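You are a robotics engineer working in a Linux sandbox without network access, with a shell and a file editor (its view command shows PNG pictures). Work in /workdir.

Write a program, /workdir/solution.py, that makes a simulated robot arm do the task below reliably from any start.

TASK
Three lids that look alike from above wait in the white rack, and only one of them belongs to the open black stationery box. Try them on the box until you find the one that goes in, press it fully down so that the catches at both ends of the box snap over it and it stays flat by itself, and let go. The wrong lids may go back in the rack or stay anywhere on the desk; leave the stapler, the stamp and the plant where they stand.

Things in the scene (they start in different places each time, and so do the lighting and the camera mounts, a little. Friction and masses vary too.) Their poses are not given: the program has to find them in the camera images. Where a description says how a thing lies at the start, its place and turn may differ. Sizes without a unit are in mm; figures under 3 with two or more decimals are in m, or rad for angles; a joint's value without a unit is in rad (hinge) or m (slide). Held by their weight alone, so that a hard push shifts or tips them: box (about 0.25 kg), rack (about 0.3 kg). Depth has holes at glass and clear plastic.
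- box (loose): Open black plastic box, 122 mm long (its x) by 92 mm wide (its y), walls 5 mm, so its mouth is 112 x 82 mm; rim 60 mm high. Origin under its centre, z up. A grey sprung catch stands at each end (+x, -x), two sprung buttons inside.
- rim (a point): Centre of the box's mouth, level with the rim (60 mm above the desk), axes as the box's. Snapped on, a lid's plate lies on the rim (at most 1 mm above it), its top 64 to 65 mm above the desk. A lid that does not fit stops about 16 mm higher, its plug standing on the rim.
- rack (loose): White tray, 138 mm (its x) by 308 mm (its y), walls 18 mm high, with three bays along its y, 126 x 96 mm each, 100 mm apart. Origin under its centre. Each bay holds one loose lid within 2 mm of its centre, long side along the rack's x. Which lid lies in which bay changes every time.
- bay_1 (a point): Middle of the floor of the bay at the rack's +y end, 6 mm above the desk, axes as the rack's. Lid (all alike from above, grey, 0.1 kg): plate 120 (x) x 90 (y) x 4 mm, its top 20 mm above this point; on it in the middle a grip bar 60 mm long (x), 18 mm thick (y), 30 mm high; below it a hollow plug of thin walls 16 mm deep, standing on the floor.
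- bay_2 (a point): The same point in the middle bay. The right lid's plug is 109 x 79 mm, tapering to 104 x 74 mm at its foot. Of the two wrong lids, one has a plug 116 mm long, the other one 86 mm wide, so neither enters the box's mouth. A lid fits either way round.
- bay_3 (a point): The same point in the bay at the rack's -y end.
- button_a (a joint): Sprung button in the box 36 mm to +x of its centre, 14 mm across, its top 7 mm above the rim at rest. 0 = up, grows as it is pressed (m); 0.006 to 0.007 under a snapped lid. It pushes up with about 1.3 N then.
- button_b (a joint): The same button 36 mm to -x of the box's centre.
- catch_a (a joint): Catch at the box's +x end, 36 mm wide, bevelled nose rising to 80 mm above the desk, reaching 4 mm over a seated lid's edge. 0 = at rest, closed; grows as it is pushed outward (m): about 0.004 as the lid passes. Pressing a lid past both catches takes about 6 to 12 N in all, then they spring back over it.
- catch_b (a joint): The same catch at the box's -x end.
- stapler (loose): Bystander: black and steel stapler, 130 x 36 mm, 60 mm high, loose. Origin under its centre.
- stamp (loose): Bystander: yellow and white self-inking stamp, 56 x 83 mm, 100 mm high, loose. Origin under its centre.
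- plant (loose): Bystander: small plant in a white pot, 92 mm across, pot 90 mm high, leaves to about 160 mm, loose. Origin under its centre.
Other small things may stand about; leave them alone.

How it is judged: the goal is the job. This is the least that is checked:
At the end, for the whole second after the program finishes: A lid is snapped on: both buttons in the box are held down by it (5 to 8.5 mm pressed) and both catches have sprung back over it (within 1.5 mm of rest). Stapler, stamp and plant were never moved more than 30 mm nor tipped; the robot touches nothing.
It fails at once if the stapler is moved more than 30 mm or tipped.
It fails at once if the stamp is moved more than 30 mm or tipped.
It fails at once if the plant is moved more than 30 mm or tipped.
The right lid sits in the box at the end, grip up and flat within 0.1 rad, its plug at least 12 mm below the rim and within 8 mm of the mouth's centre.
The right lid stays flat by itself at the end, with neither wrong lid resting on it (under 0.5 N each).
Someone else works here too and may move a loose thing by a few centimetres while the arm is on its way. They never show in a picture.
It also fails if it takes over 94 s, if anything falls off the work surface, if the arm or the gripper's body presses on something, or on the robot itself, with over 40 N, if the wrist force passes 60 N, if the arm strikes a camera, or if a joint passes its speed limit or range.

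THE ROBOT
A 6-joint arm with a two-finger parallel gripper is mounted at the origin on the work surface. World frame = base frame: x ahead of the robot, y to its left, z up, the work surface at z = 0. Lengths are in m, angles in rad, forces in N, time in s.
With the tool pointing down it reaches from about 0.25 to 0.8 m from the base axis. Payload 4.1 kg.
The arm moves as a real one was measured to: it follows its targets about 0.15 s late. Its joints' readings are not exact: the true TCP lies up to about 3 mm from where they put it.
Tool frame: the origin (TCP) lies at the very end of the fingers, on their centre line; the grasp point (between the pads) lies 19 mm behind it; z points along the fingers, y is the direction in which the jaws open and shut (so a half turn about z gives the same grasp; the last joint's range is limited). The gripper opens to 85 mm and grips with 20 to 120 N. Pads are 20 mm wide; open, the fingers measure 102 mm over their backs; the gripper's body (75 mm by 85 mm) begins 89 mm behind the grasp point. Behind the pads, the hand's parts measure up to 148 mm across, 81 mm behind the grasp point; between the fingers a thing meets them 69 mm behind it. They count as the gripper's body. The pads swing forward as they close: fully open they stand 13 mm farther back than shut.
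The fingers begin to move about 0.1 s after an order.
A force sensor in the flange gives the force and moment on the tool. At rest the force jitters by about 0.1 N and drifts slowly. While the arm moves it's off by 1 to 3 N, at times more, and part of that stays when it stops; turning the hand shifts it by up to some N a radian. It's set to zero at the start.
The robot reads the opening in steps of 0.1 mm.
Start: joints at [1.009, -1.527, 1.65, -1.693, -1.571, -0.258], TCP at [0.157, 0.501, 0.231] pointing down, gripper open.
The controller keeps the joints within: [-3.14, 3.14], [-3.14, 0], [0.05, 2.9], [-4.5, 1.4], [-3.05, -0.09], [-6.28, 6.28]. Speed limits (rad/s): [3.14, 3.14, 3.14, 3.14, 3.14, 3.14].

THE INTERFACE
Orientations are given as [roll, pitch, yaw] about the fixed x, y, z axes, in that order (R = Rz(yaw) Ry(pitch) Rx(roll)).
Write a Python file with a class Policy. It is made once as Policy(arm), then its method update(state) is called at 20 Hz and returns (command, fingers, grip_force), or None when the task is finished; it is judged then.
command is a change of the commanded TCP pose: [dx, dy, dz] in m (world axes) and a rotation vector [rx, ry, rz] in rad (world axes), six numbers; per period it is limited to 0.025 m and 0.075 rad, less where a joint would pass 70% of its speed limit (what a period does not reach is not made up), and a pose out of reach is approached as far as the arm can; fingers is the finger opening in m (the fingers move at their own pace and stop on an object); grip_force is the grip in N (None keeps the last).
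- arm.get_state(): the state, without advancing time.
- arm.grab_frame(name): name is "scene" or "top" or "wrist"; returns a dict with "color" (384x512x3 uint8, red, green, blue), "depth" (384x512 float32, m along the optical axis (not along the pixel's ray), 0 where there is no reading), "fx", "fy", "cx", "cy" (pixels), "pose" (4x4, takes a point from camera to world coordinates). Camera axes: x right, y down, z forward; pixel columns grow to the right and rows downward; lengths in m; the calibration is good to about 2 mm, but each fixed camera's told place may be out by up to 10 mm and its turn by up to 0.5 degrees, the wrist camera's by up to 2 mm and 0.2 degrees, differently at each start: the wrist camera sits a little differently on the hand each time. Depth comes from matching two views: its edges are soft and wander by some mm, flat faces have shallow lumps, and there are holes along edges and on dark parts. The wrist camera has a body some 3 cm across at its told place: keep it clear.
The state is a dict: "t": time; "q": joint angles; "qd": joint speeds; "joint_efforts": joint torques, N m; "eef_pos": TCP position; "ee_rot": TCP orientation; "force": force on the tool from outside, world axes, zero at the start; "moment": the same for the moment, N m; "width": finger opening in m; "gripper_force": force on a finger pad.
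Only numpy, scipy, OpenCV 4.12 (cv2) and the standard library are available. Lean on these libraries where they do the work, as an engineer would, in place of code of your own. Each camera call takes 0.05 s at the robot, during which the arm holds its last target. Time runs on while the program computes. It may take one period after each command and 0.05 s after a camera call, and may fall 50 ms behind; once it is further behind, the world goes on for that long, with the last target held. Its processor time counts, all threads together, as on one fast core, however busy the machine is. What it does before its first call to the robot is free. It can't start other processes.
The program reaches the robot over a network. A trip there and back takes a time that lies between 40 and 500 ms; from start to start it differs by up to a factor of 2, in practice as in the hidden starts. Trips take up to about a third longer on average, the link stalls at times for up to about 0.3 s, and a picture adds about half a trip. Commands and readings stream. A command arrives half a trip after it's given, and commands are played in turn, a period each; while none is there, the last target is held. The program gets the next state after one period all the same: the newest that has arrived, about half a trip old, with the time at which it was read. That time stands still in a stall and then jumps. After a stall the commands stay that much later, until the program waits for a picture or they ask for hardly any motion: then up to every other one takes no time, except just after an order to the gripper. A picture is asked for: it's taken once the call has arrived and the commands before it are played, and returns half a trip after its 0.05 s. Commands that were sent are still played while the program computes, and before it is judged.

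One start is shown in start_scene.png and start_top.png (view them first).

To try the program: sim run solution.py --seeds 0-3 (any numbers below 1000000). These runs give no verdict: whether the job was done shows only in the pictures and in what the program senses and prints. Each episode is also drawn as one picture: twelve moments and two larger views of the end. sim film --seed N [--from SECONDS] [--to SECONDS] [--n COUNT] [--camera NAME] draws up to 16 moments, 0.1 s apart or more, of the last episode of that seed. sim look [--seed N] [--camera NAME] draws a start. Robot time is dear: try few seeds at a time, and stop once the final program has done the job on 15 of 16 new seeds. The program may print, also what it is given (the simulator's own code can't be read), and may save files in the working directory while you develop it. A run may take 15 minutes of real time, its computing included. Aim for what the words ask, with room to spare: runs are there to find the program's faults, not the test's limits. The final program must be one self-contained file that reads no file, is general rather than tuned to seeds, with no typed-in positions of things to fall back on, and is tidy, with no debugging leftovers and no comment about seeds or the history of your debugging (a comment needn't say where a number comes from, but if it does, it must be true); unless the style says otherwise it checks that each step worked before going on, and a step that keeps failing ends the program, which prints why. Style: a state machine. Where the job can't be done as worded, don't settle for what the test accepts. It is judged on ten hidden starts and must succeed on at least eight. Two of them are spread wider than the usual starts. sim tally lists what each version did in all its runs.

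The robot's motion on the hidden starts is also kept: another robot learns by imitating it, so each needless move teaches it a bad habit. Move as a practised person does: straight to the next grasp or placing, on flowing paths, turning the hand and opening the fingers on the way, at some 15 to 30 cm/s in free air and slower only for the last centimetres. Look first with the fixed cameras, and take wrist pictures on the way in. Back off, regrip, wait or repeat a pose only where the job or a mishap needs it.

View /workdir/start_scene.png

View /workdir/start_top.png

```bash
cd /workdir; ls -la; sim --help; sim run --help; sim film --help; sim look --help; nproc; python3 -V
```

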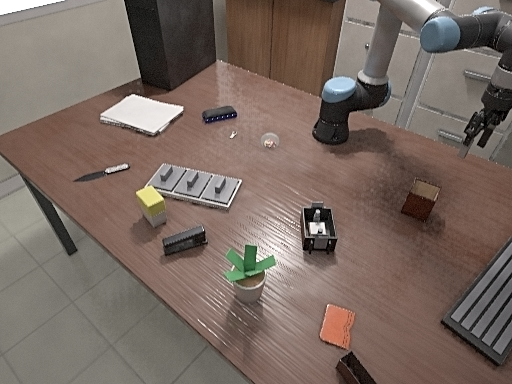

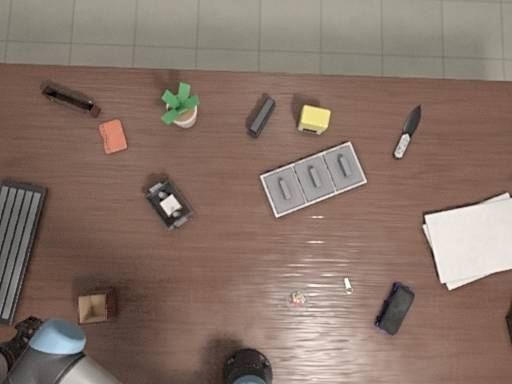

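```text
total 580
drwxr-xr-x  3 agent agent   4096 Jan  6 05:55 .
drwxr-xr-x 23 root  root    4096 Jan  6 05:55 ..
drwxr-xr-x  2 agent agent   4096 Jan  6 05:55 pics
-rw-r--r--  1 agent agent 309407 Jan  1  1970 start_scene.png
-rw-r--r--  1 agent agent 267357 Jan  1  1970 start_top.png
usage: sim [-h] {run,look,film,tally} ...

positional arguments:
  {run,look,film,tally}

options:
  -h, --help            show this help message and exit
usage: sim run [-h] [--seeds SEEDS] [--film] program

positional arguments:
  program

options:
  -h, --help     show this help message and exit
  --seeds SEEDS
  --film
usage: sim film [-h] [--seed SEED] [--from START] [--to STOP] [--n N]
                [--camera CAMERA]

options:
  -h, --help       show this help message and exit
  --seed SEED
  --from START
  --to STOP
  --n N
  --camera CAMERA
usage: sim look [-h] [--seed SEED] [--camera CAMERA]

options:
  -h, --help       show this help message and exit
  --seed SEED
  --camera CAMERA
4
Python 3.13.15
```

```bash
cd /workdir; mkdir -p data; cat > cap.py <<'E'
import numpy as np, pickle, os, time
class Policy:
    def __init__(s, arm):
        s.arm=arm
    def update(s, st):
        d={}
        for n in ("scene","top","wrist"):
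            d[n]=s.arm.grab_frame(n); print(n, s.arm.get_state()["t"])
        d["st"]=st
        k=len(os.listdir("data"))
        pickle.dump(d,open("data/s_%d.pkl"%int(time.time()*1000),"wb"))
        np.set_printoptions(precision=3,suppress=True)
        print(st)
        for n in ("scene","top","wrist"): print(n,d[n]["fx"],d[n]["cx"],d[n]["cy"],d[n]["pose"])
        return None
E
time sim run cap.py --seeds 0-7; ls data pics
```

```text
seed 0: ran (1.67 s)
  peaks (forces smoothed over 0.04 s; joint_speed as a share of its limit): {'wrist_N': 0.02, 'joint_speed': 0.0}
  printed:
    scene 0.1
    top 0.2333
    wrist 0.35
    {'t': 0.0, 'q': array([ 1.009, -1.527,  1.65 , -1.693, -1.571, -0.258]), 'qd': array([ 0.001, -0.   , -0.001, -0.001, -0.001, -0.   ]), 'joint_efforts': array([  0.037, -24.861, -22.945,  -2.559,  -0.002,   0.017]), 'eef_pos': array([0.157, 0.501, 0.231]), 'ee_rot': array([-3.142,  0.   ,  1.267]), 'force': array([0., 0., 0.]), 'moment': array([-0.   , -0.001,  0.   ]), 'gripper_force': 0.0, 'width': 0.085412}
    scene 349.0084348321959 249.50700679926825 193.13621395586713 [[-0.677  0.514 -0.527  1.141]
     [ 0.736  0.483 -0.474  0.547]
     [ 0.011 -0.709 -0.705  0.841]
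     [ 0.     0.     0.     1.   ]]
    top 388.17190529180886 251.3043786430775 187.0639037163023 [[-0.01  -0.992  0.124  0.438]
     [-1.     0.01  -0.003  0.011]
     [ 0.002 -0.124 -0.992  1.203]
     [ 0.     0.     0.     1.   ]]
    wrist 422.62459897895565 263.0047403989632 189.6397869510132 [[ 0.954 -0.289 -0.079  0.195]
     [-0.3   -0.919 -0.255  0.573]
     [ 0.001  0.267 -0.964  0.419]
     [ 0.     0.     0.     1.   ]]
seed 1: ran (1.77 s)
  peaks (forces smoothed over 0.04 s; joint_speed as a share of its limit): {'wrist_N': 0.02, 'joint_speed': 0.0}
  printed:
    scene 0.125
    top 0.275
    wrist 0.4333
    {'t': 0.0, 'q': array([ 1.009, -1.527,  1.65 , -1.693, -1.571, -0.258]), 'qd': array([-0.   ,  0.   , -0.001, -0.   ,  0.001,  0.001]), 'joint_efforts': array([  0.046, -24.917, -22.924,  -2.553,   0.046,   0.04 ]), 'eef_pos': array([0.157, 0.501, 0.231]), 'ee_rot': array([-3.142,  0.   ,  1.267]), 'force': array([0., 0., 0.]), 'moment': array([0.007, 0.005, 0.003]), 'gripper_force': 0.0, 'width': 0.085412}
    scene 349.0084348321959 249.50700679926825 193.13621395586713 [[-0.655  0.526 -0.542  1.146]
     [ 0.755  0.463 -0.464  0.527]
     [ 0.007 -0.714 -0.7    0.799]
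     [ 0.     0.     0.     1.   ]]
    top 388.17190529180886 251.3043786430775 187.0639037163023 [[-0.02  -0.991  0.134  0.415]
     [-1.     0.021  0.003  0.023]
     [-0.006 -0.134 -0.991  1.221]
     [ 0.     0.     0.     1.   ]]
    wrist 422.62459897895565 263.0047403989632 189.6397869510132 [[ 0.954 -0.289 -0.079  0.195]
     [-0.3   -0.919 -0.255  0.573]
     [ 0.001  0.267 -0.964  0.419]
     [ 0.     0.     0.     1.   ]]
seed 2: ran (1.66 s)
  peaks (forces smoothed over 0.04 s; joint_speed as a share of its limit): {'wrist_N': 0.02, 'joint_speed': 0.0}
  printed:
    scene 0.1
    top 0.225
    wrist 0.3417
    {'t': 0.0, 'q': array([ 1.009, -1.527,  1.65 , -1.693, -1.571, -0.258]), 'qd': array([-0.   , -0.   ,  0.001,  0.   ,  0.001, -0.001]), 'joint_efforts': array([  0.037, -24.955, -22.947,  -2.56 ,   0.002,  -0.031]), 'eef_pos': array([0.157, 0.501, 0.231]), 'ee_rot': array([-3.142,  0.   ,  1.267]), 'force': array([0., 0., 0.]), 'moment': array([-0.   ,  0.001,  0.001]), 'gripper_force': 0.0, 'width': 0.085412}
    scene 349.0084348321959 249.50700679926825 193.13621395586713 [[-0.672  0.523 -0.525  1.159]
     [ 0.741  0.459 -0.49   0.557]
     [-0.015 -0.718 -0.696  0.823]
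     [ 0.     0.     0.     1.   ]]
    top 388.17190529180886 251.3043786430775 187.0639037163023 [[ 0.014 -0.991  0.131  0.43 ]
     [-1.    -0.017 -0.024  0.038]
     [ 0.026 -0.131 -0.991  1.231]
     [ 0.     0.     0.     1.   ]]
    wrist 422.62459897895565 263.0047403989632 189.6397869510132 [[ 0.954 -0.289 -0.079  0.195]
     [-0.3   -0.919 -0.255  0.573]
     [ 0.001  0.267 -0.964  0.419]
     [ 0.     0.     0.     1.   ]]
seed 3: ran (1.77 s)
  peaks (forces smoothed over 0.04 s; joint_speed as a share of its limit): {'wrist_N': 0.02, 'joint_speed': 0.0}
  printed:
    scene 0.125
    top 0.2833
    wrist 0.425
    {'t': 0.0, 'q': array([ 1.009, -1.527,  1.65 , -1.693, -1.571, -0.258]), 'qd': array([-0.   ,  0.001,  0.   ,  0.   , -0.   , -0.001]), 'joint_efforts': array([  0.001, -25.018, -22.956,  -2.512,   0.022,  -0.006]), 'eef_pos': array([0.157, 0.501, 0.231]), 'ee_rot': array([-3.142,  0.   ,  1.267]), 'force': array([0., 0., 0.]), 'moment': array([-0.005,  0.001,  0.004]), 'gripper_force': 0.0, 'width': 0.085412}
    scene 349.0084348321959 249.50700679926825 193.13621395586713 [[-0.67   0.523 -0.527  1.16 ]
     [ 0.742  0.465 -0.483  0.542]
     [-0.008 -0.715 -0.699  0.824]
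     [ 0.     0.     0.     1.   ]]
    top 388.17190529180886 251.3043786430775 187.0639037163023 [[ 0.023 -0.995  0.099  0.443]
     [-1.    -0.023  0.008  0.021]
     [-0.006 -0.099 -0.995  1.231]
     [ 0.     0.     0.     1.   ]]
    wrist 422.62459897895565 263.0047403989632 189.6397869510132 [[ 0.954 -0.289 -0.079  0.195]
     [-0.3   -0.919 -0.255  0.573]
     [ 0.001  0.267 -0.964  0.419]
     [ 0.     0.     0.     1.   ]]
seed 4: ran (1.81 s)
  peaks (forces smoothed over 0.04 s; joint_speed as a share of its limit): {'wrist_N': 0.02, 'joint_speed': 0.0}
  printed:
    scene 0.1417
    top 0.3
    wrist 0.4667
    {'t': 0.0, 'q': array([ 1.009, -1.527,  1.65 , -1.693, -1.571, -0.258]), 'qd': array([-0.   ,  0.   , -0.   , -0.001, -0.   , -0.   ]), 'joint_efforts': array([  0.029, -24.988, -22.957,  -2.543,  -0.036,  -0.023]), 'eef_pos': array([0.157, 0.501, 0.231]), 'ee_rot': array([-3.142,  0.   ,  1.267]), 'force': array([0., 0., 0.]), 'moment': array([ 0.001, -0.002,  0.009]), 'gripper_force': 0.0, 'width': 0.085412}
    scene 349.0084348321959 249.50700679926825 193.13621395586713 [[-0.655  0.52  -0.549  1.157]
     [ 0.756  0.446 -0.479  0.566]
     [-0.004 -0.728 -0.685  0.827]
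     [ 0.     0.     0.     1.   ]]
    top 388.17190529180886 251.3043786430775 187.0639037163023 [[ 0.009 -0.991  0.136  0.417]
     [-1.    -0.007  0.016  0.009]
     [-0.015 -0.136 -0.991  1.223]
     [ 0.     0.     0.     1.   ]]
    wrist 422.62459897895565 263.0047403989632 189.6397869510132 [[ 0.954 -0.289 -0.079  0.195]
     [-0.3   -0.919 -0.255  0.573]
     [ 0.001  0.267 -0.964  0.419]
     [ 0.     0.     0.     1.   ]]
seed 5: ran (1.7 s)
  peaks (forces smoothed over 0.04 s; joint_speed as a share of its limit): {'wrist_N': 0.02, 'joint_speed': 0.0}
  printed:
    scene 0.1083
    top 0.2417
    wrist 0.3667
    {'t': 0.0, 'q': array([ 1.009, -1.527,  1.65 , -1.693, -1.571, -0.258]), 'qd': array([ 0.   ,  0.001, -0.   , -0.001,  0.   , -0.   ]), 'joint_efforts': array([  0.034, -25.067, -23.   ,  -2.523,  -0.048,   0.02 ]), 'eef_pos': array([0.157, 0.501, 0.231]), 'ee_rot': array([-3.142,  0.   ,  1.267]), 'force': array([0., 0., 0.]), 'moment': array([-0.008, -0.003, -0.001]), 'gripper_force': 0.0, 'width': 0.085412}
    scene 349.0084348321959 249.50700679926825 193.13621395586713 [[-0.696  0.492 -0.523  1.15 ]
     [ 0.718  0.494 -0.491  0.538]
     [ 0.017 -0.717 -0.697  0.825]
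     [ 0.     0.     0.     1.   ]]
    top 388.17190529180886 251.3043786430775 187.0639037163023 [[-0.019 -0.993  0.121  0.427]
     [-1.     0.017 -0.019  0.033]
     [ 0.017 -0.121 -0.993  1.211]
     [ 0.     0.     0.     1.   ]]
    wrist 422.62459897895565 263.0047403989632 189.6397869510132 [[ 0.954 -0.289 -0.079  0.195]
     [-0.3   -0.919 -0.255  0.573]
     [ 0.001  0.267 -0.964  0.419]
     [ 0.     0.     0.     1.   ]]
seed 6: ran (1.64 s)
  peaks (forces smoothed over 0.04 s; joint_speed as a share of its limit): {'wrist_N': 0.02, 'joint_speed': 0.0}
  printed:
    scene 0.0917
    top 0.2
    wrist 0.3167
    {'t': 0.0, 'q': array([ 1.009, -1.527,  1.65 , -1.693, -1.571, -0.258]), 'qd': array([-0.   ,  0.001,  0.   , -0.001, -0.   ,  0.   ]), 'joint_efforts': array([  0.016, -24.993, -22.95 ,  -2.503,   0.043,   0.019]), 'eef_pos': array([0.157, 0.501, 0.231]), 'ee_rot': array([-3.142,  0.   ,  1.267]), 'force': array([0., 0., 0.]), 'moment': array([ 0.001, -0.005,  0.004]), 'gripper_force': 0.0, 'width': 0.085412}
    scene 349.0084348321959 249.50700679926825 193.13621395586713 [[-0.669  0.526 -0.526  1.144]
     [ 0.744  0.473 -0.473  0.545]
     [ 0.    -0.707 -0.707  0.833]
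     [ 0.     0.     0.     1.   ]]
    top 388.17190529180886 251.3043786430775 187.0639037163023 [[ 0.014 -0.994  0.11   0.453]
     [-1.    -0.015 -0.003  0.008]
     [ 0.005 -0.11  -0.994  1.217]
     [ 0.     0.     0.     1.   ]]
    wrist 422.62459897895565 263.0047403989632 189.6397869510132 [[ 0.954 -0.289 -0.079  0.195]
     [-0.3   -0.919 -0.255  0.573]
     [ 0.001  0.267 -0.964  0.419]
     [ 0.     0.     0.     1.   ]]
seed 7: ran (1.67 s)
  peaks (forces smoothed over 0.04 s; joint_speed as a share of its limit): {'wrist_N': 0.02, 'joint_speed': 0.0}
  printed:
    scene 0.1
    top 0.2167
    wrist 0.3417
    {'t': 0.0, 'q': array([ 1.009, -1.527,  1.65 , -1.693, -1.571, -0.258]), 'qd': array([-0.   ,  0.   ,  0.   , -0.   ,  0.001, -0.001]), 'joint_efforts': array([  0.028, -24.944, -22.984,  -2.462,  -0.031,  -0.06 ]), 'eef_pos': array([0.157, 0.501, 0.231]), 'ee_rot': array([-3.142,  0.   ,  1.267]), 'force': array([0., 0., 0.]), 'moment': array([ 0.006, -0.002, -0.006]), 'gripper_force': 0.0, 'width': 0.085412}
    scene 349.0084348321959 249.50700679926825 193.13621395586713 [[-0.667  0.523 -0.53   1.135]
     [ 0.745  0.454 -0.489  0.534]
     [-0.015 -0.721 -0.692  0.799]
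     [ 0.     0.     0.     1.   ]]
    top 388.17190529180886 251.3043786430775 187.0639037163023 [[ 0.032 -0.99   0.14   0.411]
     [-0.999 -0.029  0.017  0.011]
     [-0.013 -0.141 -0.99   1.206]
     [ 0.     0.     0.     1.   ]]
    wrist 422.62459897895565 263.0047403989632 189.6397869510132 [[ 0.954 -0.289 -0.079  0.195]
     [-0.3   -0.919 -0.255  0.573]
     [ 0.001  0.267 -0.964  0.419]
     [ 0.     0.     0.     1.   ]]
8 run
data:
s_1799215137209.pkl
s_1799215137339.pkl
s_1799215137467.pkl
s_1799215138202.pkl
s_1799215145709.pkl
s_1799215145840.pkl
s_1799215146302.pkl
s_1799215146572.pkl

pics:

real	0m18.480s
user	0m0.072s
sys	0m0.016s
```

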